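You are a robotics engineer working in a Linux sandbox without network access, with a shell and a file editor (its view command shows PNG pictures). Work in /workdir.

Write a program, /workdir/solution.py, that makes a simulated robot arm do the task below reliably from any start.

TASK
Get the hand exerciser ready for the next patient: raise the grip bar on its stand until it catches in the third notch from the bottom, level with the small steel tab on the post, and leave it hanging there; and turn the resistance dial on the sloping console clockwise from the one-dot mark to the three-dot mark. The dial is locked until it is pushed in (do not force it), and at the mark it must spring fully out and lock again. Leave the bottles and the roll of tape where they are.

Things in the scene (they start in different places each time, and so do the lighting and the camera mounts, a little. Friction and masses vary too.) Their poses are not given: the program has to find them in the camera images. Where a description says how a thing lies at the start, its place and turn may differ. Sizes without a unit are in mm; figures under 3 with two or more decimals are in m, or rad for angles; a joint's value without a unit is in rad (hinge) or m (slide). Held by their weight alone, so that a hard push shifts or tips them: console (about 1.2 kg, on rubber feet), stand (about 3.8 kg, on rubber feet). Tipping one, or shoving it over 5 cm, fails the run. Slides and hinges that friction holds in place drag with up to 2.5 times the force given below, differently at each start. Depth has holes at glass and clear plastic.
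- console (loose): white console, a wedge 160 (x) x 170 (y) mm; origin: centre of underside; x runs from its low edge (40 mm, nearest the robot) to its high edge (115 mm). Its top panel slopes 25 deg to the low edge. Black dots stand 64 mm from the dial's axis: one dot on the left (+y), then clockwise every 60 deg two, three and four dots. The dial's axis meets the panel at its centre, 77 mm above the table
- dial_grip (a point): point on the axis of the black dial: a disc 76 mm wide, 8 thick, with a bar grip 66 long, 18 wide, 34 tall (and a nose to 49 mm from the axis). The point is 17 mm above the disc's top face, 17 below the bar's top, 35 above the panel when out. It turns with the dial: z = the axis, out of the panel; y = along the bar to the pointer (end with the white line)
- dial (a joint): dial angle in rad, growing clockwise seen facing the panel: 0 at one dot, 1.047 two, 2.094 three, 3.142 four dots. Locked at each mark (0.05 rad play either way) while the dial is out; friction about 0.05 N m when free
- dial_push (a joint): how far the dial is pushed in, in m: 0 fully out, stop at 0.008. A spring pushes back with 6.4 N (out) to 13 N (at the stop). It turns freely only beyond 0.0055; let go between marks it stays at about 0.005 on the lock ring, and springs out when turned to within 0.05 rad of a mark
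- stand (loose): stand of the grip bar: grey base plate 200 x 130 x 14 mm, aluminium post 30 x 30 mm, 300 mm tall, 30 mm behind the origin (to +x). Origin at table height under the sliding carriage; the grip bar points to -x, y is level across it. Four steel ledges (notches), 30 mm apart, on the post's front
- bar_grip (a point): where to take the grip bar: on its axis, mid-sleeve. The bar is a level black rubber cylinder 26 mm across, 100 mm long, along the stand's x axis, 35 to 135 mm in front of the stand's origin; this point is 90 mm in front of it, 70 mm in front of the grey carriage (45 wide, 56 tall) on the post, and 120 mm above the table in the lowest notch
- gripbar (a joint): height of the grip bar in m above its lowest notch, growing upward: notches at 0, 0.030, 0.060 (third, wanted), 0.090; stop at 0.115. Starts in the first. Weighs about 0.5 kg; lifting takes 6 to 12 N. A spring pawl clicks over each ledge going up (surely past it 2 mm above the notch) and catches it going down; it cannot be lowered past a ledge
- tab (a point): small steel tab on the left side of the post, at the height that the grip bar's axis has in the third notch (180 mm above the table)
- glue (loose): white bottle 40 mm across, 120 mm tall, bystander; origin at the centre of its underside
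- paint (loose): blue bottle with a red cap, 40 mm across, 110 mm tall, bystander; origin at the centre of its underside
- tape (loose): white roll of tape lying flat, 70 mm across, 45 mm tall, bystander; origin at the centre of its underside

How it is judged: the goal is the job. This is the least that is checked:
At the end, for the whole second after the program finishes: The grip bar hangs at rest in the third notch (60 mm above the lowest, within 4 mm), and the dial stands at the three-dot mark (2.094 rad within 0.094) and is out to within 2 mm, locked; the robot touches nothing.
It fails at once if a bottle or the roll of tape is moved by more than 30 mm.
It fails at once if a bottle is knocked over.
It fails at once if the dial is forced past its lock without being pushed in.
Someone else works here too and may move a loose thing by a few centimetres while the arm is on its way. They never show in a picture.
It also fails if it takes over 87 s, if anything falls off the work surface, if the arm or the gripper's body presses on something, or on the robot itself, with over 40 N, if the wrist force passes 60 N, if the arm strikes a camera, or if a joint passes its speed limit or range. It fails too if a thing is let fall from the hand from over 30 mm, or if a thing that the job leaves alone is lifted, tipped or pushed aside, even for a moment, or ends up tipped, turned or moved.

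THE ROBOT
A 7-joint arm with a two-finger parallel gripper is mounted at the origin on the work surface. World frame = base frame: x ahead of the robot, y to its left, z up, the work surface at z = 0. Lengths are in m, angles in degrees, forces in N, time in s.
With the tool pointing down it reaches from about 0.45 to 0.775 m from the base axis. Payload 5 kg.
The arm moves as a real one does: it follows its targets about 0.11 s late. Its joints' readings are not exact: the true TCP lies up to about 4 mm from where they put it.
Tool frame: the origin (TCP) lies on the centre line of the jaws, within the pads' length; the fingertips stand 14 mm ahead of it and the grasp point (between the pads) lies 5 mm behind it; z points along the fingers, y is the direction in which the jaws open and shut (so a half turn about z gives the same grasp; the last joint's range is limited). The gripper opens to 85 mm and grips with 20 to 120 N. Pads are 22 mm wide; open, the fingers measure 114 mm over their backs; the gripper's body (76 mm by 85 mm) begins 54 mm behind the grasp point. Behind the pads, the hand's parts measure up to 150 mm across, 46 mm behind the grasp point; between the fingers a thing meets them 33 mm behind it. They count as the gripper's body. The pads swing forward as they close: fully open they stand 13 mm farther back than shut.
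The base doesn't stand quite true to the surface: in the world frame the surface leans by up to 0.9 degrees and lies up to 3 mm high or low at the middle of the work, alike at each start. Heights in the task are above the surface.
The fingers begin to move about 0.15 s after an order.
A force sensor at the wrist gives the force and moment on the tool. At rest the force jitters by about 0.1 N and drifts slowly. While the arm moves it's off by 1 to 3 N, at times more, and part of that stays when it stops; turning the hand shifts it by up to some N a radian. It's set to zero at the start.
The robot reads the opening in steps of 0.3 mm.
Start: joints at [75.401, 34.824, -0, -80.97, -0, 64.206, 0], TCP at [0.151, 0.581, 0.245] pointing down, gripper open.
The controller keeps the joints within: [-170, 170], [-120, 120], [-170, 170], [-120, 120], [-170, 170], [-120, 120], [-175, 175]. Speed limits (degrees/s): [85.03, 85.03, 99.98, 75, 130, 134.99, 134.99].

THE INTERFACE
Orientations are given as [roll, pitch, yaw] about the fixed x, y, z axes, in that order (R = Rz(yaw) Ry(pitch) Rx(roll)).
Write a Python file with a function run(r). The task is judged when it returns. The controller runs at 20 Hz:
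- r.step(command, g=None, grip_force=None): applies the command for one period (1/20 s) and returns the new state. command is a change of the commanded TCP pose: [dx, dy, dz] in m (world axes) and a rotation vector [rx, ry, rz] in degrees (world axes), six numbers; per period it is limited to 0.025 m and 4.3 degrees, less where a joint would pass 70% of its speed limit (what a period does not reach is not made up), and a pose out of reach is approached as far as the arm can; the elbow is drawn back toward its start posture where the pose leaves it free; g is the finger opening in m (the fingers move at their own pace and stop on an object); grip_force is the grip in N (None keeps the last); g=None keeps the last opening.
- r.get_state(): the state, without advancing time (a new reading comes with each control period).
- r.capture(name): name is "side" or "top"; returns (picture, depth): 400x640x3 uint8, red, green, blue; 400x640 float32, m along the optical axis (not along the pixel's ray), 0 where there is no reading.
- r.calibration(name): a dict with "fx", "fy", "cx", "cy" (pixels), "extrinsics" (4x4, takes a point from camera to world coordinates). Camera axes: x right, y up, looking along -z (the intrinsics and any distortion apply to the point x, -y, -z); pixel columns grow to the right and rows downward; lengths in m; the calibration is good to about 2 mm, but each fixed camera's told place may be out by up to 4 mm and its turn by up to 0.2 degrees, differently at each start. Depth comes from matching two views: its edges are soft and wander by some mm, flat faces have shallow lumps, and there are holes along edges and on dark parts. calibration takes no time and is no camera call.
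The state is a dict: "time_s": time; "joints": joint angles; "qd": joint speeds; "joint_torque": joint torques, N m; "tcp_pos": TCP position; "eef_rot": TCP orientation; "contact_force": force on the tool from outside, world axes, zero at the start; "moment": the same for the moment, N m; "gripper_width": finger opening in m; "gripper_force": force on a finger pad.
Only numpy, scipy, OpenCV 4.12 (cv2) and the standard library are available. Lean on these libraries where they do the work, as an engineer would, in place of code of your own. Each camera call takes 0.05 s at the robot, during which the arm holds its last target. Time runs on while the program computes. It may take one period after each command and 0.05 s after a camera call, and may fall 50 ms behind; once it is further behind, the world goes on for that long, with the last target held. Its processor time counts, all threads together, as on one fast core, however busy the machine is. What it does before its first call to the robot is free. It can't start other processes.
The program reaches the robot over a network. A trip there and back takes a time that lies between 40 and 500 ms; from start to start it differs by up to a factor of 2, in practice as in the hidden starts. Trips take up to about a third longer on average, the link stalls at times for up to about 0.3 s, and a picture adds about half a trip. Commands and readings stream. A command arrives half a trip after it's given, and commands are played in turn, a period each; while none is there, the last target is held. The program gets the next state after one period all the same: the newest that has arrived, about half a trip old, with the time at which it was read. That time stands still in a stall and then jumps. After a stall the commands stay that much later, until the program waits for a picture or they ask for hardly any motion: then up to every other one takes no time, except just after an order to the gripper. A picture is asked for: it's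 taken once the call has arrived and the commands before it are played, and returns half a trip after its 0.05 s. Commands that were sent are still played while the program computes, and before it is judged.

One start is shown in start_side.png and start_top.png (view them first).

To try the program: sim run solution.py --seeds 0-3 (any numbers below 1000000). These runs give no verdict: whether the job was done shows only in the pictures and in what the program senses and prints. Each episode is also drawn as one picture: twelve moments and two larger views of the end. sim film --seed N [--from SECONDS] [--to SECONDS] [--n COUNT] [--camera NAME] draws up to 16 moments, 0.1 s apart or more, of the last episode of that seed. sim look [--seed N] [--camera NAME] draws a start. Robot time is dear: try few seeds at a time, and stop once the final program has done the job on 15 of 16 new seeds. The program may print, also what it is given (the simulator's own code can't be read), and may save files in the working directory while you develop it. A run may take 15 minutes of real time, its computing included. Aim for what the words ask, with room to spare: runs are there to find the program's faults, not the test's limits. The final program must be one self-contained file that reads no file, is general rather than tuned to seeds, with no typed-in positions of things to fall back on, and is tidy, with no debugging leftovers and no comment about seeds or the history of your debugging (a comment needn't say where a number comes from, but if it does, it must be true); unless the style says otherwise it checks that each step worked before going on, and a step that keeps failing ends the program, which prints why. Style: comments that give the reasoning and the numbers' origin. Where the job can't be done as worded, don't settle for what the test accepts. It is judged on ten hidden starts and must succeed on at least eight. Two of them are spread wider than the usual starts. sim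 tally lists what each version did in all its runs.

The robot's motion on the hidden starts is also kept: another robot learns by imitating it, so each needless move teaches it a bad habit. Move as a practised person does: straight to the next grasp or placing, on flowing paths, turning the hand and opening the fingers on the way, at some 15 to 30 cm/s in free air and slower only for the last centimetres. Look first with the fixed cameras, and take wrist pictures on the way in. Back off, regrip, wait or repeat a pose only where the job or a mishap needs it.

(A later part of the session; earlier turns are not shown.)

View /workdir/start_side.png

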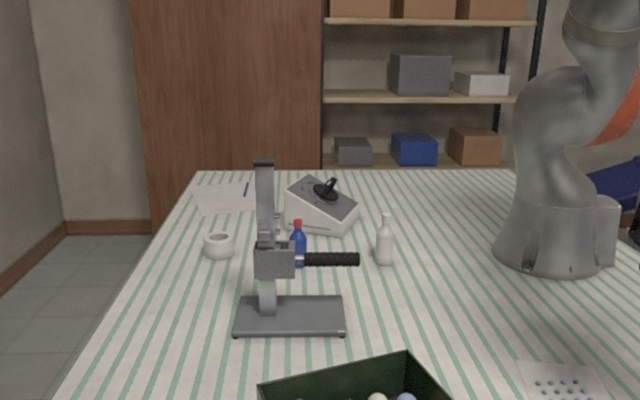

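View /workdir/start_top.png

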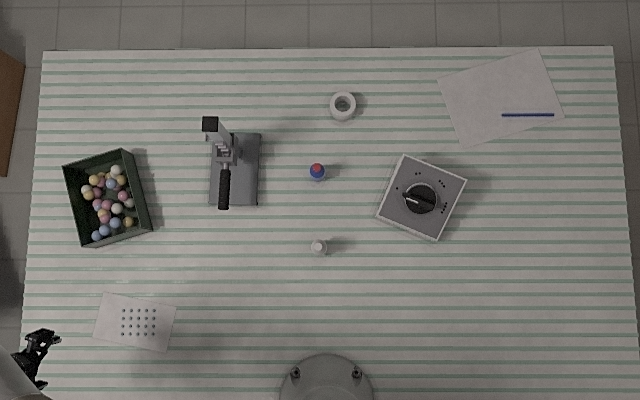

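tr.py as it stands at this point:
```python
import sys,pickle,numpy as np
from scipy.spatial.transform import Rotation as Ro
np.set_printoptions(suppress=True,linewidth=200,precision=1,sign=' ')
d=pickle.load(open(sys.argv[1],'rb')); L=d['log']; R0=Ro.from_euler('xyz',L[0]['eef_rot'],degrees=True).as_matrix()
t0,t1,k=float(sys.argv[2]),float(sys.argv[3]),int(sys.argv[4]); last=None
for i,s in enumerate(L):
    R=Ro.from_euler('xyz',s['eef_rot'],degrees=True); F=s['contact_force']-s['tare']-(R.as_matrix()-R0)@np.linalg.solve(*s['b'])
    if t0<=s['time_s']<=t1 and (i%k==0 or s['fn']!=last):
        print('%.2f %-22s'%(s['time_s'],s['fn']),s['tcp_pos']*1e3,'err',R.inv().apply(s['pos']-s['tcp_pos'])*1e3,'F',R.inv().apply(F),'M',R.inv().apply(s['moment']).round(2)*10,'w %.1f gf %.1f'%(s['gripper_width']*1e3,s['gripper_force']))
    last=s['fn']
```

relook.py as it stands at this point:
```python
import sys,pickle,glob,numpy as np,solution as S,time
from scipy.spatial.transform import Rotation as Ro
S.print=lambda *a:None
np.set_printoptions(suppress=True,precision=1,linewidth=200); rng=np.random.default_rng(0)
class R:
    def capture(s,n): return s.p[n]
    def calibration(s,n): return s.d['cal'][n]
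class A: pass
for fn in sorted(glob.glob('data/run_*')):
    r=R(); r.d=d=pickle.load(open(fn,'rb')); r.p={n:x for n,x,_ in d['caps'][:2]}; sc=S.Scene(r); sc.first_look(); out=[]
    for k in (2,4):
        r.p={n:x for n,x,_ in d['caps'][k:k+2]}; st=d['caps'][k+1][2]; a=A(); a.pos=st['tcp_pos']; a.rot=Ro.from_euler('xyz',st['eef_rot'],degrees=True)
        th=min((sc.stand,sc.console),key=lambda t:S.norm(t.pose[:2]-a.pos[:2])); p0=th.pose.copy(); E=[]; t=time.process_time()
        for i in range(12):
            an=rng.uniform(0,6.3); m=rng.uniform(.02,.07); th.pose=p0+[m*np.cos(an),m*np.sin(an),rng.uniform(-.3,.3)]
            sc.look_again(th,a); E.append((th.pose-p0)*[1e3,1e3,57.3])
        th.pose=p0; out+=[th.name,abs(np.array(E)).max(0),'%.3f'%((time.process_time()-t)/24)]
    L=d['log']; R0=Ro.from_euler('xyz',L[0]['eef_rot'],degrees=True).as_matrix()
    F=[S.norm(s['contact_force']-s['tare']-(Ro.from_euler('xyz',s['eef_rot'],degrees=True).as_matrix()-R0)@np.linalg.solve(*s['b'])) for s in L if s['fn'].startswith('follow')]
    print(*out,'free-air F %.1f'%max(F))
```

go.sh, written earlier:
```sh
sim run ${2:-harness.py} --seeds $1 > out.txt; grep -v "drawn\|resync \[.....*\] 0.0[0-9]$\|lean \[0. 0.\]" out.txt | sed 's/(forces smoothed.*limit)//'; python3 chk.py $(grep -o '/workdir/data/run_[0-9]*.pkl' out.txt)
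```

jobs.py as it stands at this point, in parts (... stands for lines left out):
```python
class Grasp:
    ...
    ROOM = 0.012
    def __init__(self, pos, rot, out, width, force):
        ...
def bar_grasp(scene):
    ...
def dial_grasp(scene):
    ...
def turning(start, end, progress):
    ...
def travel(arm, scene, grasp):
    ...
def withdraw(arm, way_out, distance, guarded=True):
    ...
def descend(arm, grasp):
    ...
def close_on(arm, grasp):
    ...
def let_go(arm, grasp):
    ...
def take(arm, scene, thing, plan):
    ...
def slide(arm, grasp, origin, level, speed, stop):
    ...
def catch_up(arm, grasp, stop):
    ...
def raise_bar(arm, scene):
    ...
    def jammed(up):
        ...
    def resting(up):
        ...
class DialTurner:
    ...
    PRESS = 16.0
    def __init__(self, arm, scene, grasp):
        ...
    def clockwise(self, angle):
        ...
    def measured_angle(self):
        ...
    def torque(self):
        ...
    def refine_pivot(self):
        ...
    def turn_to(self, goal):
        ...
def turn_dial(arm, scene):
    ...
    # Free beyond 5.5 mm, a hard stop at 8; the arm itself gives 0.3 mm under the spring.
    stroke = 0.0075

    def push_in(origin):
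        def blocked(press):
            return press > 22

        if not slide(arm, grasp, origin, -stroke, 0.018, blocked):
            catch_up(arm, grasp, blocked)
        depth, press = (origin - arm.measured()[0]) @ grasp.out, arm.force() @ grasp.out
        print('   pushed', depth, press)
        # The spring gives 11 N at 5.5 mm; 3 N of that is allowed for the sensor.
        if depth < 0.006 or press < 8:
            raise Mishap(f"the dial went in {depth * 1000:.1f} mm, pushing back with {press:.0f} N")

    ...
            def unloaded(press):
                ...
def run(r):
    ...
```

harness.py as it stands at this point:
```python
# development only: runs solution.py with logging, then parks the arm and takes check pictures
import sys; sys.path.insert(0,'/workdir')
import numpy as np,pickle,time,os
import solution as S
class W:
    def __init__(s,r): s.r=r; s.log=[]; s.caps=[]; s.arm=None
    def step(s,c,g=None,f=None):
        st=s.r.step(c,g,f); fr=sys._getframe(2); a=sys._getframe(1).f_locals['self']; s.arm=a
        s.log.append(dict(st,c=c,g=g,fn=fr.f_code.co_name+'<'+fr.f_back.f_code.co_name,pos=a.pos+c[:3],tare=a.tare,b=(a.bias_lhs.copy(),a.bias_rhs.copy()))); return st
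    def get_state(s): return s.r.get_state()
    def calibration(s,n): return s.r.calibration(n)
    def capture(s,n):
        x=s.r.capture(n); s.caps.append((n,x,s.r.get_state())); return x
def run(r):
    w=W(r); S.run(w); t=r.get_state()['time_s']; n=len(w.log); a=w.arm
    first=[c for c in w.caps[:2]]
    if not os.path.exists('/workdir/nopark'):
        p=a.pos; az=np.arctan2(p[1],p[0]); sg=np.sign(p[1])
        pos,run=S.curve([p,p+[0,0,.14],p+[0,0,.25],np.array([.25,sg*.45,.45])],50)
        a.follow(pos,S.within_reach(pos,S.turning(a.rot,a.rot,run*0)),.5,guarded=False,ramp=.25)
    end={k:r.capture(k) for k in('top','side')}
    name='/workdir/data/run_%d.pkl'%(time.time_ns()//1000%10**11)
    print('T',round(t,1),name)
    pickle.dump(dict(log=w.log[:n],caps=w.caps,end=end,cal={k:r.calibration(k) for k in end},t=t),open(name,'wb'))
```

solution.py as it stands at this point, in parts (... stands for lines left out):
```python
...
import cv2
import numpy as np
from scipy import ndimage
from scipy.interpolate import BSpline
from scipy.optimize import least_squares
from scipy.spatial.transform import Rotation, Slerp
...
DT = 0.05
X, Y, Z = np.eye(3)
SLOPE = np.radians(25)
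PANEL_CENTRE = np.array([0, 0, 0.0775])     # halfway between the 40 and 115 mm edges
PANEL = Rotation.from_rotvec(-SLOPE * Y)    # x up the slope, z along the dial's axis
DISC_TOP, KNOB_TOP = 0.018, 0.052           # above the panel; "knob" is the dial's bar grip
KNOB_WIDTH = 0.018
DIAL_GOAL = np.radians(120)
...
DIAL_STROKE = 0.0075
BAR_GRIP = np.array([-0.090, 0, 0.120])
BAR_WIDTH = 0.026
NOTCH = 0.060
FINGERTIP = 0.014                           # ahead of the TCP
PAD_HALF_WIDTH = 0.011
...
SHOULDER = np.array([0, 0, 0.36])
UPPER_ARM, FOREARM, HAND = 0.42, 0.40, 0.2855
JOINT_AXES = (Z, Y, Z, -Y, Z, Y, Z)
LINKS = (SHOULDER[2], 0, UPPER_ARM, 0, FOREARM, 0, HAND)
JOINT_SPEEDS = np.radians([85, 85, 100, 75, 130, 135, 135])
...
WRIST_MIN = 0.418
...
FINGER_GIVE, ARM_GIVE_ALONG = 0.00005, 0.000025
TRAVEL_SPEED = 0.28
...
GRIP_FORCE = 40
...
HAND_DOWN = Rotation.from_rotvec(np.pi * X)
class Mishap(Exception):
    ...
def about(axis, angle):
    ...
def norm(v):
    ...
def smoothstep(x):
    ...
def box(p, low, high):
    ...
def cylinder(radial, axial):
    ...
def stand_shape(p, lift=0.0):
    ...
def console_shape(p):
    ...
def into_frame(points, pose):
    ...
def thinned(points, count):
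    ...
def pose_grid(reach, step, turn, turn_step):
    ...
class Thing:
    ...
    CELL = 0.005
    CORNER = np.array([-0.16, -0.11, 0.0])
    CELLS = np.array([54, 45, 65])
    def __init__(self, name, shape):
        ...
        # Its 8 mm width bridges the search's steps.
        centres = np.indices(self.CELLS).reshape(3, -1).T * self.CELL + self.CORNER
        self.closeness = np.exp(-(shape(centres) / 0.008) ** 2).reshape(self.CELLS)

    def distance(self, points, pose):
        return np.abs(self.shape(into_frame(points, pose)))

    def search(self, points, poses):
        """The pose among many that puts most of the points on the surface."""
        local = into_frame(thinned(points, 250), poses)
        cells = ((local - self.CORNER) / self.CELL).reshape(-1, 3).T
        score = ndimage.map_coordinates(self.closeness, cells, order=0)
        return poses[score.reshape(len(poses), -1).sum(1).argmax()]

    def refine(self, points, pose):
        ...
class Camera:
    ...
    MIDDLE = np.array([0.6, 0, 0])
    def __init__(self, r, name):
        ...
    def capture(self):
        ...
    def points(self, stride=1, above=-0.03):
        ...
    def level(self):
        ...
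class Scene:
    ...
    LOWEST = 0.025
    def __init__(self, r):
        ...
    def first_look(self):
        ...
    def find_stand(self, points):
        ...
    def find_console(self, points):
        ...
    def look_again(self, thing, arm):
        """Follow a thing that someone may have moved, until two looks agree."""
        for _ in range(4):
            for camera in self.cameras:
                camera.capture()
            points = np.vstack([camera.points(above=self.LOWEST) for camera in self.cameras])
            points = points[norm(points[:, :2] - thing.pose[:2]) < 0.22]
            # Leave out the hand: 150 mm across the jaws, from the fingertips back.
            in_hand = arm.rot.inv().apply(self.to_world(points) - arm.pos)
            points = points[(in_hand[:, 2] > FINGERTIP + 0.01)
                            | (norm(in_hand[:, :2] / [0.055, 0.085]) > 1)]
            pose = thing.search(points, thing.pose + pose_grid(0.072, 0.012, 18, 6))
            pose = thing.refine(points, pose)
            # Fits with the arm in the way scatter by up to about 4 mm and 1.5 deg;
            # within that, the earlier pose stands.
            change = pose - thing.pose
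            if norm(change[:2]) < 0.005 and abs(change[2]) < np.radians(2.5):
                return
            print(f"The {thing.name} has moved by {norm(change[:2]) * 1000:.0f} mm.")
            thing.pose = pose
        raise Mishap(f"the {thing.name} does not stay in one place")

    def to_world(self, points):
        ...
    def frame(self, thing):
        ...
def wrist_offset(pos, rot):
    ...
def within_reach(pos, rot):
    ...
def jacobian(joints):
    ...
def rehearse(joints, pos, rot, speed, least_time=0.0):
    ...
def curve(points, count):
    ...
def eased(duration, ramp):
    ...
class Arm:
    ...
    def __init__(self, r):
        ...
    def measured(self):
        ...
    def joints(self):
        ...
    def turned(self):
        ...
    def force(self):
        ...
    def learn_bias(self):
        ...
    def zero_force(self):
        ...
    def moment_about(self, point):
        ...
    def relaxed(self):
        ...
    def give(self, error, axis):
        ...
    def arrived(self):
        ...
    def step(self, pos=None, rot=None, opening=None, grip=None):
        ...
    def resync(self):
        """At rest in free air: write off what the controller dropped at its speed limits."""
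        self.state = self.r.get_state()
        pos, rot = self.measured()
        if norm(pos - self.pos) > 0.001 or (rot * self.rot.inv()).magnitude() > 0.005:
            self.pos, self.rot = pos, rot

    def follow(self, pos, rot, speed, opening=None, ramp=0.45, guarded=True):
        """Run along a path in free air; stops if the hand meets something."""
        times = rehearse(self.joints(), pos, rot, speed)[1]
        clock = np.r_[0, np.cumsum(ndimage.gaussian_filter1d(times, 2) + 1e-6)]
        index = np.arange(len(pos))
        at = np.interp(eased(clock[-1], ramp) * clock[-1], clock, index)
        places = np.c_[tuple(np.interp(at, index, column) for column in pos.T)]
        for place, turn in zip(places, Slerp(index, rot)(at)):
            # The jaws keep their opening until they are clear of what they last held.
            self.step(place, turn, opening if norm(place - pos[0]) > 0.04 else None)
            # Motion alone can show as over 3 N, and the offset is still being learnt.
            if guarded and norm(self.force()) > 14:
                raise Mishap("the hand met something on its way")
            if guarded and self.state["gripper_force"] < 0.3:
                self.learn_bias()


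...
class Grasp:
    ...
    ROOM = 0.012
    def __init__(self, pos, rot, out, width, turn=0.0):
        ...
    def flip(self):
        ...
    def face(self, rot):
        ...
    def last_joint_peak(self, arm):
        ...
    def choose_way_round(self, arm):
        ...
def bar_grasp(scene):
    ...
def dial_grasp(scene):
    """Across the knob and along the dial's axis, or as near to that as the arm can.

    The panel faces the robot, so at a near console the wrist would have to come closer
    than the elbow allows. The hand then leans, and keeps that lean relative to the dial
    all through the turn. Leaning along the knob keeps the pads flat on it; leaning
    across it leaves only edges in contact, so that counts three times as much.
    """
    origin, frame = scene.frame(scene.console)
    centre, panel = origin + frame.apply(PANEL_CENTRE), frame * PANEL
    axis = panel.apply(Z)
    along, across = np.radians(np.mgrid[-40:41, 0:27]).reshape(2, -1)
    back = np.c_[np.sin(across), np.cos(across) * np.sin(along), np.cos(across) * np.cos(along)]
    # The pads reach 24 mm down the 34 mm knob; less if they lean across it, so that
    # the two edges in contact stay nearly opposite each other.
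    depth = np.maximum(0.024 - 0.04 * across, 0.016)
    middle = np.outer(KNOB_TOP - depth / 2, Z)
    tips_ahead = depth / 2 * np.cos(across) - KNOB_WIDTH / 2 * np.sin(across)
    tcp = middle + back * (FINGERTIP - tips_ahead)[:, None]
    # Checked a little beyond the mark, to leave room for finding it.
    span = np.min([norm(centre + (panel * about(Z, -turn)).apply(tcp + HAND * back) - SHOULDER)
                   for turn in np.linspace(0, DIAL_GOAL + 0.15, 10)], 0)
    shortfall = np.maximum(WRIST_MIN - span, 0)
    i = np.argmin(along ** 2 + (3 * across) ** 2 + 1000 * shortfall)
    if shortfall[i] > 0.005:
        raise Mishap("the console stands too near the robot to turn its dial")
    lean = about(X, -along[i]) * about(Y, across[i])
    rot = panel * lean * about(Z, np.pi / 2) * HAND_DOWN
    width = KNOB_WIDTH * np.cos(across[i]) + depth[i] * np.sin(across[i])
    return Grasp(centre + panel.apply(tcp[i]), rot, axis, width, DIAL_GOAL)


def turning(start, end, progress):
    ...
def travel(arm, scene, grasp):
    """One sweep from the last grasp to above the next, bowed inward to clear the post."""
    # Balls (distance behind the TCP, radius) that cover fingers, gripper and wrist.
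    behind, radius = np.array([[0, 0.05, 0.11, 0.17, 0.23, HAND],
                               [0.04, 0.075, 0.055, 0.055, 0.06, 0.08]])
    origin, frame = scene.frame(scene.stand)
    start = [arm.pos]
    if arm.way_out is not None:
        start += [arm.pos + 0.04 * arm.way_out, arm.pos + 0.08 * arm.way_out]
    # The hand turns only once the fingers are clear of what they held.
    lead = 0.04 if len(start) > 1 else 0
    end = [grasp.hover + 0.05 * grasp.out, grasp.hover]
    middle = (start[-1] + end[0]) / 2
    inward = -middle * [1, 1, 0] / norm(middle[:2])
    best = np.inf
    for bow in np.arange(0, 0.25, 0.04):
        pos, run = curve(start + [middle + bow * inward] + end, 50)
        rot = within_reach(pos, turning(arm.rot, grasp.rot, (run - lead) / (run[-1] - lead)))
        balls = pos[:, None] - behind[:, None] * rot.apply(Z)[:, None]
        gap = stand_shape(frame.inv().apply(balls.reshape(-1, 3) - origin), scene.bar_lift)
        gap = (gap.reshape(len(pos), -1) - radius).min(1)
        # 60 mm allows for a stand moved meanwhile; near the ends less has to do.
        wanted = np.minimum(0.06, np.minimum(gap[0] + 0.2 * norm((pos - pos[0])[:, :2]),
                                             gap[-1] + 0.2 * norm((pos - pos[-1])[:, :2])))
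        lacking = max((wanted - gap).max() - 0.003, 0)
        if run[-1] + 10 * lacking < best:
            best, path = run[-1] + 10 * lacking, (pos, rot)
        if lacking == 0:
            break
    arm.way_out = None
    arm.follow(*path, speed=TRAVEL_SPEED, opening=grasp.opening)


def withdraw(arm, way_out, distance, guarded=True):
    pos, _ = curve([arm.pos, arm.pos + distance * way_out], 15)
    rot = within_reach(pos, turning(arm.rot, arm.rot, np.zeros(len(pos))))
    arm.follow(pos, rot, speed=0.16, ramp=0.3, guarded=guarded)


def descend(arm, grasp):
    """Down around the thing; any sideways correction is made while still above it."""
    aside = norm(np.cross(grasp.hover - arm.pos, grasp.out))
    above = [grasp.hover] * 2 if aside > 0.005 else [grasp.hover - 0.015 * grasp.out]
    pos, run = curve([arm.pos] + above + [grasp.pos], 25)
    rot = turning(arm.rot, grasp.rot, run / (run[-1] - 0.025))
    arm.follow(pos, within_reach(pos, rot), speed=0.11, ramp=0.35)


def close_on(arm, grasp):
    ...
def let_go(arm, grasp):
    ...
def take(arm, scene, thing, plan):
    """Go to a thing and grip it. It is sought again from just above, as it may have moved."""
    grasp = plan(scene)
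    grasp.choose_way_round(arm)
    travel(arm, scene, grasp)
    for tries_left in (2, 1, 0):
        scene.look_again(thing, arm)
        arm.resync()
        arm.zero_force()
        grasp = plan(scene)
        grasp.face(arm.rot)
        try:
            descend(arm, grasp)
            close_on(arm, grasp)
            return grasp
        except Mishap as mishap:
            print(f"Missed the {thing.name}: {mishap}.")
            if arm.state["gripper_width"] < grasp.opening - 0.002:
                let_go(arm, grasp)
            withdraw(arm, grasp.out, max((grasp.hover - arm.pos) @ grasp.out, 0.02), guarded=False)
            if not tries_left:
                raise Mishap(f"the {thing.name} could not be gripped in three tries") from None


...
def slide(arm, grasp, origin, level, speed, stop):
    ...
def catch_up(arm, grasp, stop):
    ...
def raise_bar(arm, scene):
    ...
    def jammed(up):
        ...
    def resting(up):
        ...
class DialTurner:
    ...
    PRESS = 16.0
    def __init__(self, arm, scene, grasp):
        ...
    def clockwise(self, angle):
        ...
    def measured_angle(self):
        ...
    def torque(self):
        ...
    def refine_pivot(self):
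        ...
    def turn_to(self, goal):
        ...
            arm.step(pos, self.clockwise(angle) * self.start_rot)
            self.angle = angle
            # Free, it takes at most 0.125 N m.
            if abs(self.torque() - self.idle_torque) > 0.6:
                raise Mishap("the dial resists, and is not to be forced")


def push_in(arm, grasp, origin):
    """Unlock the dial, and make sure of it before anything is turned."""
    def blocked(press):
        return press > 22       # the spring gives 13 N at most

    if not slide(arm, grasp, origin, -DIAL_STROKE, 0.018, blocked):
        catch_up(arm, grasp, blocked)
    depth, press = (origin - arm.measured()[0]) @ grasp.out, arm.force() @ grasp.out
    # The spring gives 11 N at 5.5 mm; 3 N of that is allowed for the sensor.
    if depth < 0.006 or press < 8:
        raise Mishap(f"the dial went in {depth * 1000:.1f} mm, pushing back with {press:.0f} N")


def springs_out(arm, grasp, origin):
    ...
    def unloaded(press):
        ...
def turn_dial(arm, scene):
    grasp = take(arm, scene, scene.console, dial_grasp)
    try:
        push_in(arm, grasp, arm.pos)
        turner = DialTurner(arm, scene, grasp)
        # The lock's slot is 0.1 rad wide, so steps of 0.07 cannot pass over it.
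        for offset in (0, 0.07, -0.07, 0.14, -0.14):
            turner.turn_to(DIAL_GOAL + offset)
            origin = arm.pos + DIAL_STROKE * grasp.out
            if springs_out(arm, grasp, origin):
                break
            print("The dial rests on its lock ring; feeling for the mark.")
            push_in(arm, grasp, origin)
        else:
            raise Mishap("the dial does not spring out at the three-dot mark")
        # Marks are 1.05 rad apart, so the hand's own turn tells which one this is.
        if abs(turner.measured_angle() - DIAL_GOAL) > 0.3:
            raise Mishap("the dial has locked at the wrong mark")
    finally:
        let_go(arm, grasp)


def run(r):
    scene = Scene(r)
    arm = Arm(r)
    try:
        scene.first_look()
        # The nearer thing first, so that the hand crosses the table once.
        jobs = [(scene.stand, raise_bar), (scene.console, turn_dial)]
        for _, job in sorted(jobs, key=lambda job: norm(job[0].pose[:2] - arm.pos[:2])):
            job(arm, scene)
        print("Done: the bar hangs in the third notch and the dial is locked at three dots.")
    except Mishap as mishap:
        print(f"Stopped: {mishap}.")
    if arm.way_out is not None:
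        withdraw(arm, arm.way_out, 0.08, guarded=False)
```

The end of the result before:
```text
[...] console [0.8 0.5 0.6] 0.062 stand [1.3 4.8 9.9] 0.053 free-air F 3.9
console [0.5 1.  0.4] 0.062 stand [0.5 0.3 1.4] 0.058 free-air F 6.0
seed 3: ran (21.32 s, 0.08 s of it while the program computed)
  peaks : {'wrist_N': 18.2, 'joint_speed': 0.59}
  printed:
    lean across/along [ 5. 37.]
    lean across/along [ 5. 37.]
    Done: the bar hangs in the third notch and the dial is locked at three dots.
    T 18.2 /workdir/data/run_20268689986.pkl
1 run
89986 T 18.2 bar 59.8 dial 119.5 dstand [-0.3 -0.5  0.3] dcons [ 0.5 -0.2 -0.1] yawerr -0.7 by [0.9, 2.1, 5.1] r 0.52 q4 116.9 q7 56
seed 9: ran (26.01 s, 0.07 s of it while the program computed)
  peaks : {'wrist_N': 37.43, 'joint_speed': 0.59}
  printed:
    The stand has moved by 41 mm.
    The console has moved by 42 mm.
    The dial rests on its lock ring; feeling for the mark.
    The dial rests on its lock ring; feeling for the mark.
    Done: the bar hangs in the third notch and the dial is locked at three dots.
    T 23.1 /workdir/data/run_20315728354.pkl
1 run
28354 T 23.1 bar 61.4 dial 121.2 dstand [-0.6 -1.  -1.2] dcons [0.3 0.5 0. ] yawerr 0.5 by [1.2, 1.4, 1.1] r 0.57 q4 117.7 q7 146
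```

```bash
cd /workdir; python3 tr.py data/run_20315728354.pkl 16 23 2 | cut -c1-30,55-; python3 - <<'E'
import pickle,numpy as np,solution as S
from scipy.spatial.transform import Rotation as Ro
L=pickle.load(open('data/run_20067887477.pkl','rb'))['log']; R0=Ro.from_euler('xyz',L[0]['eef_rot'],degrees=True).as_matrix()
for s in L:
    F=s['contact_force']-s['tare']-(Ro.from_euler('xyz',s['eef_rot'],degrees=True).as_matrix()-R0)@np.linalg.solve(*s['b'])
    if s['fn'].startswith('follow') and S.norm(F)>3.5: print(s['time_s'],s['fn'],F.round(1),s['tcp_pos'].round(3),s['gripper_force'],s['gripper_width'])
E
```

```text
16.05 turn_to<turn_dial      [r [-0.  -0.1  0.1] F [  1.   -1.6 -12.4] M [ 5.1 -0.7 -0.8] w 17.5 gf 42.7
16.15 turn_to<turn_dial      [r [-0.  -0.2  0.1] F [  1.   -1.8 -11.9] M [ 5.  -1.3 -0.9] w 17.5 gf 42.7
16.25 turn_to<turn_dial      [r [-0.1 -0.2  0.1] F [  1.1  -1.7 -11.8] M [ 4.5 -1.8 -0.9] w 17.5 gf 42.7
16.35 turn_to<turn_dial      [r [-0.1 -0.1  0.1] F [  0.3  -1.8 -11.6] M [ 4.2 -2.6 -0.9] w 17.5 gf 42.7
16.45 turn_to<turn_dial      [r [-0.  -0.2  0.1] F [  0.6  -3.  -13.2] M [ 4.3 -2.8 -0.9] w 17.5 gf 42.9
16.55 turn_to<turn_dial      [r [-0.1 -0.2  0.1] F [ -0.3  -2.  -14.9] M [ 4.6 -3.6 -1. ] w 17.5 gf 43.1
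16.64 turn_to<turn_dial      [r [-0.1 -0.2  0.1] F [ -0.6  -2.8 -16.8] M [ 4.6 -4.1 -1. ] w 17.5 gf 43.3
16.74 turn_to<turn_dial      [r [-0.1 -0.2  0.2] F [ -1.2  -2.9 -18.1] M [ 4.5 -5.  -1.1] w 17.5 gf 43.5
16.83 turn_to<turn_dial      [r [-0.1 -0.2  0.1] F [ -1.   -3.  -18.8] M [ 4.3 -5.4 -1. ] w 17.5 gf 43.6
16.95 turn_to<turn_dial      [r [-0.1 -0.2  0.1] F [ -2.3  -3.2 -18.5] M [ 3.8 -5.6 -1. ] w 17.5 gf 43.7
17.05 turn_to<turn_dial      [r [-0.2 -0.1  0.1] F [ -2.8  -2.7 -18.9] M [ 3.  -6.  -1.1] w 17.5 gf 43.7
17.09 turn_to<turn_dial      [r [-0.2 -0.1  0.1] F [ -2.2  -2.2 -18.5] M [ 2.5 -6.5 -1.1] w 17.5 gf 43.7
17.25 turn_to<turn_dial      [r [-0.2 -0.1  0.1] F [ -2.6  -2.8 -18.2] M [ 1.6 -6.3 -1. ] w 17.5 gf 43.7
17.34 turn_to<turn_dial      [r [-0.2 -0.1  0.2] F [ -2.5  -1.8 -17.8] M [ 1.3 -6.2 -1.1] w 17.5 gf 43.6
17.45 turn_to<turn_dial      [r [-0.2 -0.1  0.1] F [ -2.8  -2.1 -18.6] M [ 0.3 -6.7 -1. ] w 17.5 gf 43.6
17.54 turn_to<turn_dial      [r [-0.2 -0.1  0.1] F [ -2.9  -1.5 -17.5] M [ 0.  -6.8 -1. ] w 17.5 gf 43.6
17.60 slide<springs_out      [r [-0.1 -0.   0.1] F [ -3.1  -1.5 -17.6] M [-0.6 -7.  -0.9] w 17.5 gf 43.5
17.64 slide<springs_out      [r [-0.2 -0.1  0. ] F [ -2.9  -1.7 -17.2] M [-0.8 -6.8 -0.9] w 17.5 gf 43.5
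17.75 slide<springs_out      [r [-0.2 -0.1 -0.7] F [ -3.   -1.2 -16.3] M [-1.8 -6.7 -0.9] w 17.5 gf 43.5
17.85 slide<springs_out      [r [-0.2 -0.1 -1.6] F [ -2.   -1.1 -11.2] M [-2.2 -4.5 -0.9] w 17.5 gf 42.8
17.95 slide<springs_out      [r [-0.1 -0.1 -2.1] F [ -2.1  -1.4 -10.7] M [-1.6 -4.9 -0.9] w 17.5 gf 42.7
18.05 slide<springs_out      [r [-0.1 -0.  -2.2] F [ -2.1  -1.  -10.1] M [-2.1 -5.1 -0.9] w 17.5 gf 42.6
18.15 slide<springs_out      [r [-0.1  0.  -2.2] F [-2.5 -1.  -9.4] M [-1.9 -5.  -0.9] w 17.5 gf 42.4
18.25 slide<springs_out      [r [-0.1 -0.1 -2.1] F [-0.  -0.5  0. ] M [-3.1 -1.4 -0.8] w 17.5 gf 41.1
18.29 slide<push_in          [r [-0.1 -0.  -1.7] F [ 1.  -0.4  5.3] M [-3.8  0.4 -0.7] w 17.5 gf 40.4
18.34 slide<push_in          [r [ 0.1 -0.1 -1. ] F [-4.8  0.2 -8.7] M [-4.  -7.2 -1.3] w 17.5 gf 42.4
18.45 slide<push_in          [r [-0.  -0.   0.9] F [-3.3  0.4 -6.3] M [-3.2 -7.4 -4.2] w 17.5 gf 42.1
18.54 slide<push_in          [r [-0.  -0.   2.1] F [ -4.4  -0.5 -13.3] M [-1.8 -8.7 -4.3] w 17.5 gf 42.9
18.63 slide<push_in          [r [-0.2 -0.   2.7] F [ -3.9  -0.4 -12.1] M [-2.1 -7.7 -3.9] w 17.5 gf 42.9
18.74 slide<push_in          [r [-0.1  0.   2.4] F [-2.3 -0.8 -9.9] M [-2.5 -5.4 -0.9] w 17.5 gf 42.3
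18.85 slide<push_in          [r [-0.1 -0.1  1.3] F [ -2.6  -1.1 -11.1] M [-2.6 -5.3 -0.9] w 17.5 gf 42.5
18.95 turn_to<turn_dial      [r [-0.1 -0.1  0.4] F [ -2.5  -1.2 -11.7] M [-2.5 -5.3 -0.8] w 17.5 gf 42.6
19.05 turn_to<turn_dial      [r [-0.2 -0.1  0.2] F [ -3.4  -1.3 -18.5] M [-1.5 -7.5 -1. ] w 17.5 gf 43.5
19.15 turn_to<turn_dial      [r [-0.1 -0.1  0.2] F [ -4.   -1.2 -20. ] M [-1.  -8.2 -1.1] w 17.5 gf 43.7
19.20 slide<springs_out      [r [-0.2 -0.1  0.2] F [ -4.2  -1.1 -20. ] M [-1.3 -8.4 -1. ] w 17.5 gf 43.7
19.25 slide<springs_out      [r [-0.2 -0.1  0. ] F [ -3.9  -0.8 -19.2] M [-1.9 -8.3 -0.9] w 17.5 gf 43.7
19.35 slide<springs_out      [r [-0.2 -0.  -0.6] F [ -3.   -0.9 -15.3] M [-2.7 -6.4 -0.9] w 17.5 gf 43.4
19.45 slide<springs_out      [r [-0.1 -0.  -1.4] F [ -2.   -1.  -10.9] M [-2.6 -4.3 -0.9] w 17.5 gf 42.8
19.55 slide<springs_out      [r [-0.1 -0.  -1.6] F [ -2.3  -0.7 -10.3] M [-2.7 -4.6 -0.9] w 17.5 gf 42.7
19.65 slide<springs_out      [r [-0.1 -0.  -1.6] F [-2.4 -0.9 -9.4] M [-2.3 -5.1 -0.9] w 17.5 gf 42.6
19.75 slide<springs_out      [r [-0.1 -0.  -1.6] F [-0.9 -0.7 -3.4] M [-3.1 -3.  -0.9] w 17.5 gf 41.7
19.85 slide<push_in          [r [ 0.2 -0.1 -1.3] F [-3.2  2.7  9.8] M [-10.1  -9.3  -1.1] w 17.5 gf 39.7
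19.95 slide<push_in          [r [ 0.3  0.  -0. ] F [-4.3  3.3 10.5] M [-10.8 -14.   -0.4] w 17.5 gf 39.6
20.03 slide<push_in          [r [ 0.1 -0.   1.3] F [-3.9  3.2 10.6] M [-11.  -13.3  -0.4] w 17.5 gf 39.6
20.15 slide<push_in          [r [ 0.2  0.   1.9] F [-4.4  2.3  4.1] M [ -9.8 -10.2  -1.4] w 17.5 gf 40.5
20.25 slide<push_in          [r [-0.  -0.   2.2] F [-5.4  0.2 -9.9] M [ -4.6 -11.3  -0.9] w 17.5 gf 42.4
20.35 slide<push_in          [r [-0.1 -0.   1.7] F [ -4.2  -0.6 -10.9] M [-3.4 -8.8 -1. ] w 17.5 gf 42.5
20.45 slide<push_in          [r [-0.1 -0.   0.7] F [ -3.2  -1.2 -11.8] M [-2.1 -7.  -0.9] w 17.5 gf 42.7
20.50 turn_to<turn_dial      [r [-0.2 -0.1  0.5] F [ -5.5  -1.7 -31.5] M [ -0.5 -12.2  -0.9] w 17.5 gf 45.4
20.55 turn_to<turn_dial      [r [-0.2 -0.   0.3] F [ -6.8  -1.8 -36.5] M [ -0.4 -14.4  -0.9] w 17.5 gf 46.1
20.65 turn_to<turn_dial      [r [-0.3  0.   0.2] F [ -6.4  -2.1 -36.5] M [ -0.4 -14.5   0.3] w 17.5 gf 46.4
20.75 turn_to<turn_dial      [r [-0.2  0.   0.2] F [ -5.4  -2.1 -31.2] M [  0.  -12.2   0.3] w 17.5 gf 45.7
20.85 turn_to<turn_dial      [r [-0.2 -0.   0.1] F [ -4.2  -3.1 -24.7] M [ 1.  -9.7  0.3] w 17.5 gf 44.9
20.86 slide<springs_out      [r [-0.2 -0.1  0.1] F [ -4.2  -2.8 -24.4] M [ 1.1 -9.5  0.2] w 17.5 gf 44.8
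20.86 slide<springs_out      [r [-0.2 -0.1 -0. ] F [ -4.2  -2.8 -24.4] M [ 1.1 -9.5  0.2] w 17.5 gf 44.8
21.04 slide<springs_out      [r [-0.2 -0.1 -0.6] F [ -3.2  -2.2 -18.8] M [ 0.9 -7.6  0.2] w 17.5 gf 44.0
21.14 slide<springs_out      [r [-0.1 -0.1 -1.7] F [ -2.4  -1.4 -11.5] M [-1.1 -5.7  0.2] w 17.5 gf 43.0
21.25 slide<springs_out      [r [-0.1 -0.  -2.2] F [ -2.1  -1.4 -10.6] M [-0.8 -5.1  0.2] w 17.5 gf 42.8
21.35 slide<springs_out      [r [-0.1 -0.  -2.4] F [ -2.3  -1.  -10.1] M [-1.1 -5.2  0.2] w 17.5 gf 42.7
21.44 slide<springs_out      [r [-0.1 -0.1 -2.4] F [-2.3 -1.3 -9.3] M [-1.2 -5.2  0.2] w 17.5 gf 42.6
21.55 slide<springs_out      [r [-0.1 -0.  -2.2] F [-2.2 -1.2 -8.2] M [-1.3 -4.8  0.2] w 17.5 gf 42.5
21.64 slide<springs_out      [r [-0.1 -0.1 -1.6] F [-2.  -1.2 -7.5] M [-1.6 -4.3  0.2] w 17.5 gf 42.4
21.74 catch_up<springs_out   [r [-0.1 -0.  -0.7] F [-1.8 -1.  -6.8] M [-1.7 -4.3  0.2] w 17.5 gf 42.3
21.85 let_go<turn_dial       [r [-0.1 -0.  -0.1] F [-1.6 -0.9 -6.4] M [-2.4 -4.   0.1] w 17.5 gf 42.2
21.95 let_go<turn_dial       [r [-0.1 -0.1  0. ] F [-1.5 -0.8 -6.2] M [-2.3 -3.8  0.2] w 17.5 gf 42.2
22.04 let_go<turn_dial       [r [-0.1 -0.1 -0. ] F [-1.5 -0.9 -6.1] M [-2.1 -3.7  0.1] w 17.5 gf 42.1
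22.15 let_go<turn_dial       [r [-0.   0.2 -0. ] F [-0.2 -5.6 -5.2] M [ 8.8 -3.7 -0.4] w 27.0 gf 2.6
22.24 follow<withdraw        [r [ 0.   0.  -0.2] F [-0.4  0.2  0.2] M [-2.4 -3.9 -0.3] w 40.5 gf 0.0
22.35 follow<withdraw        [r [-0.1 -0.  -3.8] F [-0.2 -0.   0.1] M [-2.3 -4.  -0.4] w 41.9 gf 0.0
22.45 follow<withdraw        [r [ -0.   -0.  -13.8] F [-0.1 -0.1  0.5] M [-2.3 -3.9 -0.3] w 41.9 gf 0.0
22.55 follow<withdraw        [r [  0.   -0.  -25.5] F [ 0.1 -0.3  1.4] M [-2.3 -4.  -0.4] w 41.9 gf 0.0
22.65 follow<withdraw        [r [  0.    0.  -31.8] F [-0.5  0.3  1.2] M [-2.4 -3.9 -0.3] w 41.9 gf 0.0
22.74 follow<withdraw        [r [  0.   -0.  -34.6] F [ 0.2  0.2  0.1] M [-2.3 -3.9 -0.4] w 41.9 gf 0.0
22.85 follow<withdraw        [r [ -0.1  -0.  -31.6] F [-0.3  0.3 -0.8] M [-2.3 -3.9 -0.4] w 41.9 gf 0.0
22.95 follow<withdraw        [r [ -0.1  -0.  -23.5] F [-1.  -0.7  0.9] M [-2.3 -4.  -0.4] w 41.9 gf 0.0
1.2667 follow<travel [-3.3  3.   1. ] [0.238 0.503 0.236] 0.0 0.041901999999999995
10.4083 follow<travel [-2.2  3.1  0.2] [0.495 0.278 0.166] 0.0 0.043337
10.4583 follow<travel [-1.   2.7  2.2] [0.49  0.27  0.176] 0.0 0.049364
10.4833 follow<travel [-1.2  3.   1.8] [0.488 0.266 0.179] 0.0 0.049937999999999996
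10.4833 follow<travel [-1.2  2.8  1.8] [0.488 0.266 0.179] 0.0 0.049937999999999996
10.6583 follow<travel [-0.1 -8.2  2.1] [0.479 0.223 0.194] 0.0 0.049937999999999996
11.9 follow<travel [-0.5 -3.2  1.8] [ 0.444 -0.073  0.202] 0.0 0.049937999999999996
```

```bash
cd /workdir; python3 - <<'E'
s=open('solution.py').read()
def rep(a,b):
    global s
    assert s.count(a)==1,a
    s=s.replace(a,b)
rep('''            pose = thing.search(points, thing.pose + pose_grid(0.072, 0.012, 18, 6))
            pose = thing.refine(points, pose)
''','''            pose = thing.search(points, thing.pose + pose_grid(0.072, 0.012, 18, 6), 200)
            # The thin bar yields few points, so the stand's turn needs a finer search.
            near = points[thing.distance(points, pose) < 0.04]
            pose = thing.search(near, pose + pose_grid(0.012, 0.004, 20, 4), 500)
            pose = thing.refine(points, pose)
''')
rep('''    def search(self, points, poses):
        """The pose among many that puts most of the points on the surface."""
        local = into_frame(thinned(points, 250), poses)''','''    def search(self, points, poses, count=400):
        """The pose among many that puts most of a sample of the points on the surface."""
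        local = into_frame(thinned(points, count), poses)''')
rep('''    def follow(self, pos, rot, speed, opening=None, ramp=0.45, guarded=True):
        """Run along a path in free air; stops if the hand meets something."""''','''    def follow(self, pos, rot, speed, ramp, force_limit=np.inf, opening=None):
        """Run along a path in free air; a force over the limit means it has met something."""''')
i=s.index("            # Motion alone can show"); j=s.index("                self.learn_bias()")
s=s[:i]+'''            force = norm(self.force())
            if force > force_limit:
                raise Mishap("the hand met something on its way")
            if force < 8 and self.state["gripper_force"] < 0.3:
'''+s[j:]
rep("    arm.follow(*path, speed=TRAVEL_SPEED, opening=grasp.opening)","    # The jolt of a stalled link alone was seen to show as 9 N at this speed.\n    arm.follow(*path, TRAVEL_SPEED, ramp=0.45, force_limit=20, opening=grasp.opening)")
rep("distance, guarded=True):","distance):"); rep("ramp=0.3, guarded=guarded)","ramp=0.3)")
rep("speed=0.11, ramp=0.35)","speed=0.11, ramp=0.35, force_limit=8)")
s=s.replace(", guarded=False)",")")
rep("def push_in(arm, grasp, origin):","def push_in(arm, grasp, origin, stroke):")
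rep("origin, -DIAL_STROKE, 0.018","origin, -stroke, 0.018")
rep('''    # The spring gives 11 N at 5.5 mm; 3 N of that is allowed for the sensor.
    if depth < 0.006 or''','''    # The spring gives 11 N at 5.5 mm; 3 N of that is allowed for the sensor.
    if depth < 0.0058 or''')
rep('''        push_in(arm, grasp, arm.pos)
        turner = DialTurner(arm, scene, grasp)
        # The lock's slot is 0.1 rad wide, so steps of 0.07 cannot pass over it.
        for offset in (0, 0.07, -0.07, 0.14, -0.14):
            turner.turn_to(DIAL_GOAL + offset)
            origin = arm.pos + DIAL_STROKE * grasp.out
            if springs_out(arm, grasp, origin):
                break
            print("The dial rests on its lock ring; feeling for the mark.")
            push_in(arm, grasp, origin)
        else:
            raise Mishap("the dial does not spring out at the three-dot mark")
''','''        push_in(arm, grasp, arm.pos, DIAL_STROKE)
        turner = DialTurner(arm, scene, grasp)
        turner.turn_to(DIAL_GOAL)
        origin = arm.pos + DIAL_STROKE * grasp.out
        # The lock's slot is 0.1 rad wide, so steps of 0.07 cannot pass over it.
        offsets = [0.07, -0.07, 0.14, -0.14]
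        while not springs_out(arm, grasp, origin):
            if not offsets:
                raise Mishap("the dial does not spring out at the three-dot mark")
            print("The dial rests on its lock ring; feeling for the mark.")
            # The turn ended on the hard stop, so this push stays a little short of it.
            push_in(arm, grasp, origin, DIAL_STROKE - 0.0006)
            turner.turn_to(DIAL_GOAL + offsets.pop(0))
''')
open('solution.py','w').write(s)
E
sed -i 's/\.5,guarded=False,ramp=.25/.5,ramp=.25/' harness.py
OMP_NUM_THREADS=1 python3 relook.py | cut -c1-62
cat > t_lean.py <<'E'
import sys; sys.path.insert(0,'/workdir')
import harness as H, solution as S, numpy as np, inspect
exec(inspect.getsource(S.dial_grasp).replace("np.mgrid[-40:41, 0:27]","np.mgrid[8:41, 20:27]"),S.__dict__)
run=H.run
E
cat > t_miss.py <<'E'
import sys; sys.path.insert(0,'/workdir')
import harness as H, solution as S, numpy as np
S.DIAL_GOAL=np.radians(115.5)
l0=S.Scene.look_again; seen=set()
def l(s,th,arm):
    l0(s,th,arm)
    if th.name not in seen:
        seen.add(th.name); d=[-.066,0,0] if th is s.stand else [0,-.056,0]
        th.pose=th.pose+S.about(S.Z,th.pose[2]).apply(d)
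S.Scene.look_again=l
run=H.run
E
sh go.sh 3 t_lean.py; python3 tr.py $(grep -o '/workdir/data/run_[0-9]*.pkl' out.txt) 11 19 3 | cut -c1-30,52-; sh go.sh 0 t_miss.py
```

```text
console [0.7 0.5 0.7] 0.090 stand [4.  0.4 0.8] 0.082 free-air
stand [0.4 0.9 0.2] 0.095 console [1.  0.5 0.3] 0.086 free-air
console [0.3 0.1 1.3] 0.092 stand [1.4 0.3 0.6] 0.076 free-air
stand [0.4 0.4 0.5] 0.083 console [0.8 0.9 0.3] 0.080 free-air
stand [0.5 0.8 0.4] 0.062 console [0.7 1.2 1.4] 0.073 free-air
console [0.1 0.5 0.2] 0.092 stand [0.9 0.3 0.5] 0.074 free-air
console [0.3 0.4 0.4] 0.086 stand [0.4 0.  0.8] 0.077 free-air
console [1.  0.5 0.4] 0.072 stand [1.9 0.2 1.6] 0.068 free-air
stand [0.8 0.6 0.4] 0.078 console [0.6 0.7 0.4] 0.075 free-air
stand [1.7 1.1 1.3] 0.065 console [1.  0.6 1.1] 0.066 free-air
console [0.8 0.5 0.6] 0.086 stand [0.2 0.3 0.2] 0.075 free-air
console [0.4 1.  0.4] 0.087 stand [0.5 0.2 1.5] 0.078 free-air
stand [0.5 0.9 0.7] 0.075 console [0.7 0.7 1.1] 0.074 free-air
stand [1.1 1.2 1. ] 0.073 stand [1.6 1.5 1.2] 0.076 free-air F
seed 3: ran (21.38 s, 0.19 s of it while the program computed)
  peaks : {'wrist_N': 18.19, 'joint_speed': 0.59}
  printed:
    Done: the bar hangs in the third notch and the dial is locked at three dots.
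    T 18.4 /workdir/data/run_20457944091.pkl
1 run
44091 T 18.4 bar 59.7 dial 119.5 dstand [-0.1 -0.9  0.4] dcons [ 0.3 -0.2 -0. ] yawerr -0.7 by [1.2, 0.2, 2.7] r 0.52 q4 118.0 q7 64
11.08 follow<descend         [ err [ 1.1  1.3  3.5] F [ 0.5  0.3  1.3] M [ 0.9  2.9  0. ] w 46.5 gf 0.0
11.08 close_on<take          [ err [ 1.1  1.3  3.5] F [ 0.5  0.3  1.3] M [ 0.9  2.9  0. ] w 46.5 gf 0.0
11.25 close_on<take          [ err [ 0.   0.1  0.1] F [-0.1  0.1  0.3] M [ 1.   2.8 -0. ] w 46.5 gf 0.0
11.40 close_on<take          [ err [ 0. -0.  0.] F [ 0.1  0.1 -0. ] M [ 1.   2.8 -0. ] w 45.1 gf 0.0
11.55 close_on<take          [ err [ 0. -0. -0.] F [-0.1  0.   0. ] M [ 1.1  2.8 -0. ] w 41.3 gf 0.0
11.70 close_on<take          [ err [ 0. -0.  0.] F [-0.1  0.1 -0. ] M [ 1.1  2.8  0. ] w 37.6 gf 0.0
11.85 close_on<take          [ err [ 0. -0.  0.] F [-0.1  0.  -0. ] M [ 1.   2.7  0. ] w 33.9 gf 0.0
12.00 close_on<take          [ err [-0.  -0.1  0. ] F [ 0.   0.  -0.3] M [ 1.1  2.8 -0. ] w 30.1 gf 0.0
12.15 close_on<take          [ err [-0. -0. -0.] F [ 0.1  0.  -0. ] M [ 1.   2.8 -0. ] w 26.4 gf 0.0
12.29 close_on<take          [ err [-0.  -0.6 -0. ] F [ 0.7 -5.5 -3.5] M [13.2  4.5 -0.4] w 22.7 gf 2.7
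12.45 close_on<take          [ err [-0.1 -0.   0. ] F [-0.3 -0.8 -5.1] M [ 3.3  2.3 -0.3] w 19.2 gf 35.7
12.60 slide<push_in          [ err [ 0.   0.   0.1] F [-0.4 -1.  -5.7] M [ 3.6  2.1 -0.4] w 19.2 gf 35.7
12.74 slide<push_in          [ err [ 0.3  0.4  1.1] F [-0.4 -1.4 -5.6] M [ 4.3  2.1 -0.4] w 19.2 gf 35.7
12.90 slide<push_in          [ err [ 0.8  0.9  2.5] F [-0.4 -1.7 -6. ] M [ 5.3  1.5 -0.4] w 19.2 gf 35.8
13.05 slide<push_in          [ err [ 0.9  1.1  2.8] F [-1.  -2.  -7.4] M [ 6.1  0.8 -0.4] w 19.2 gf 36.0
13.20 slide<push_in          [ err [ 0.7  0.9  2.3] F [-1.4 -2.8 -9.1] M [ 7.  -0.1 -0.4] w 19.2 gf 36.4
13.35 catch_up<push_in       [ err [ 0.2  0.2  0.7] F [ -1.9  -2.8 -10.6] M [ 7.7 -0.6 -0.4] w 19.2 gf 36.6
13.45 turn_to<turn_dial      [ err [ 0.1  0.   0.3] F [ -1.8  -3.  -10.7] M [ 7.9 -1.  -0.4] w 19.2 gf 36.7
13.50 turn_to<turn_dial      [ err [ 0.1  0.2  0.2] F [ -1.8  -3.  -10.7] M [ 8.1 -1.1 -0.4] w 19.2 gf 36.7
13.64 turn_to<turn_dial      [ err [-0.   0.3  0.2] F [ -2.1  -3.2 -10.8] M [ 8.3 -1.8 -0.6] w 19.2 gf 36.9
13.80 turn_to<turn_dial      [ err [-0.3  0.4  0.2] F [ -3.5  -2.8 -11.2] M [ 6.3 -4.  -1. ] w 19.2 gf 37.4
13.95 turn_to<turn_dial      [ err [-0.6  0.6  0.2] F [ -2.8  -0.7 -11.8] M [ 1.6 -4.1 -1.1] w 19.2 gf 37.8
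14.10 turn_to<turn_dial      [ err [-0.6  0.8  0.1] F [ -1.9   0.3 -12.7] M [-1.7 -2.  -1.3] w 19.2 gf 38.1
14.25 turn_to<turn_dial      [ err [-0.6  1.   0. ] F [ -1.5   0.2 -12.1] M [-0.3 -1.9 -1.2] w 19.2 gf 37.9
14.40 turn_to<turn_dial      [ err [-0.6  1.1  0. ] F [ -1.5  -0.6 -12. ] M [ 2.  -2.5 -1.2] w 19.2 gf 37.6
14.54 turn_to<turn_dial      [ err [-0.7  1.2  0. ] F [ -1.9  -1.4 -11.5] M [ 3.3 -3.9 -1.2] w 19.2 gf 37.4
14.70 turn_to<turn_dial      [ err [-0.7  1.2  0. ] F [ -2.5  -2.1 -11.4] M [ 3.9 -5.2 -1.2] w 19.2 gf 37.3
14.85 turn_to<turn_dial      [ err [-0.7  1.2  0. ] F [ -3.1  -1.5 -11.3] M [ 3.6 -5.8 -1.1] w 19.2 gf 37.2
14.93 turn_to<turn_dial      [ err [-1.   1.5 -0. ] F [ -3.1  -1.9 -11. ] M [ 3.2 -6.6 -1.1] w 19.2 gf 37.2
14.93 turn_to<turn_dial      [ err [-1.7  2.2 -0. ] F [ -3.1  -1.9 -11. ] M [ 3.2 -6.6 -1.1] w 19.2 gf 37.2
15.30 turn_to<turn_dial      [ err [-1.3  1.9 -0.1] F [ -4.9  -0.6 -11. ] M [ -0.8 -13.2  -1. ] w 19.2 gf 37.5
15.45 turn_to<turn_dial      [ err [-1.3  1.9 -0.1] F [ -4.5  -1.6 -10.7] M [  0.4 -10.7  -1.1] w 19.2 gf 37.3
15.59 turn_to<turn_dial      [ err [-1.3  2.  -0.1] F [-4.3 -1.1 -9.8] M [ -0.6 -11.   -1.1] w 19.2 gf 37.4
15.75 turn_to<turn_dial      [ err [-1.3  1.9 -0. ] F [ -4.2  -0.4 -10.9] M [ -2.9 -11.6  -1. ] w 19.2 gf 37.6
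15.90 turn_to<turn_dial      [ err [-1.1  1.7 -0. ] F [ -4.8   0.3 -10.9] M [ -5.2 -12.   -1. ] w 19.2 gf 37.9
16.04 turn_to<turn_dial      [ err [-0.7  1.2 -0. ] F [ -5.    1.6 -11.6] M [ -7.  -11.9  -1. ] w 19.2 gf 38.1
16.19 slide<springs_out      [ err [-0.1  0.5  0.1] F [ -3.9   0.7 -10.9] M [ -6.3 -10.6  -0.9] w 19.2 gf 37.9
16.34 slide<springs_out      [ err [-0.1 -0.2 -0.6] F [ -3.7  -0.2 -10.6] M [-5.1 -9.6 -0.8] w 19.2 gf 37.7
16.50 slide<springs_out      [ err [-0.6 -0.7 -2.1] F [ -3.5  -0.1 -11.2] M [-6.  -9.3 -0.8] w 19.2 gf 37.7
16.65 slide<springs_out      [ err [-1.  -1.  -3.1] F [ -3.7   0.8 -10.7] M [-7.9 -9.7 -0.7] w 19.2 gf 37.7
16.80 slide<springs_out      [ err [-1.  -1.1 -3.2] F [-3.2 -0.1 -8.9] M [-5.9 -8.6 -0.7] w 19.2 gf 37.3
16.95 slide<springs_out      [ err [-0.8 -0.8 -2.5] F [-2.9 -0.8 -7.9] M [-4.8 -7.4 -0.7] w 19.2 gf 36.9
17.05 catch_up<springs_out   [ err [-0.5 -0.4 -1.5] F [-2.3 -1.  -7.1] M [-4.6 -6.6 -0.7] w 19.2 gf 36.7
17.10 catch_up<springs_out   [ err [-0.4 -0.3 -1. ] F [-2.1 -0.9 -6.6] M [-4.5 -6.1 -0.8] w 19.2 gf 36.6
17.25 let_go<turn_dial       [ err [-0.  -0.  -0.1] F [-1.7 -0.8 -5.8] M [-4.3 -5.4 -0.7] w 19.2 gf 36.4
17.40 let_go<turn_dial       [ err [ 0.   0.1  0.1] F [-1.6 -0.9 -5.5] M [-4.  -5.  -0.7] w 19.2 gf 36.4
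17.55 follow<withdraw        [ err [-0.1 -0.  -0.1] F [ 0.3  0.3 -0.1] M [-6. -1.  0.] w 33.9 gf 0.0
17.70 follow<withdraw        [ err [-2.2 -2.6 -7.2] F [ 0.6 -0.   0.5] M [-6. -1. -0.] w 46.5 gf 0.0
17.85 follow<withdraw        [ err [ -6.3  -7.6 -21. ] F [-0.3  0.3  1.1] M [-6.2 -0.9  0. ] w 46.5 gf 0.0
18.00 follow<withdraw        [ err [ -7.8  -9.2 -25.5] F [ 1.  -0.3  0.3] M [-6.1 -1.   0. ] w 46.5 gf 0.0
18.15 follow<withdraw        [ err [ -7.4  -8.7 -23.9] F [ 1.6  0.5 -0.3] M [-6.  -1.1 -0. ] w 46.5 gf 0.0
18.30 follow<withdraw        [ err [ -3.8  -4.2 -11.8] F [-0.2 -1.5 -0.9] M [-5.7 -1.2 -0. ] w 46.5 gf 0.0
seed 0: ran (33.09 s, 0.31 s of it while the program computed)
  peaks : {'wrist_N': 19.64, 'joint_speed': 0.6}
  printed:
    Missed the console: the jaws closed to 4 mm, not 18.
    The console has moved by 56 mm.
    The dial rests on its lock ring; feeling for the mark.
    Missed the stand: the jaws closed to 5 mm, not 26.
    The stand has moved by 64 mm.
    Done: the bar hangs in the third notch and the dial is locked at three dots.
    T 29.9 /workdir/data/run_20513903551.pkl
1 run
03551 T 29.9 bar 59.0 dial 114.5 dstand [-0.9  0.2 -0.2] dcons [-1.1 -0.1  0.2] yawerr 0.4 by [1.4, 1.4, 1.3] r 0.69 q4 98.4 q7 82
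```

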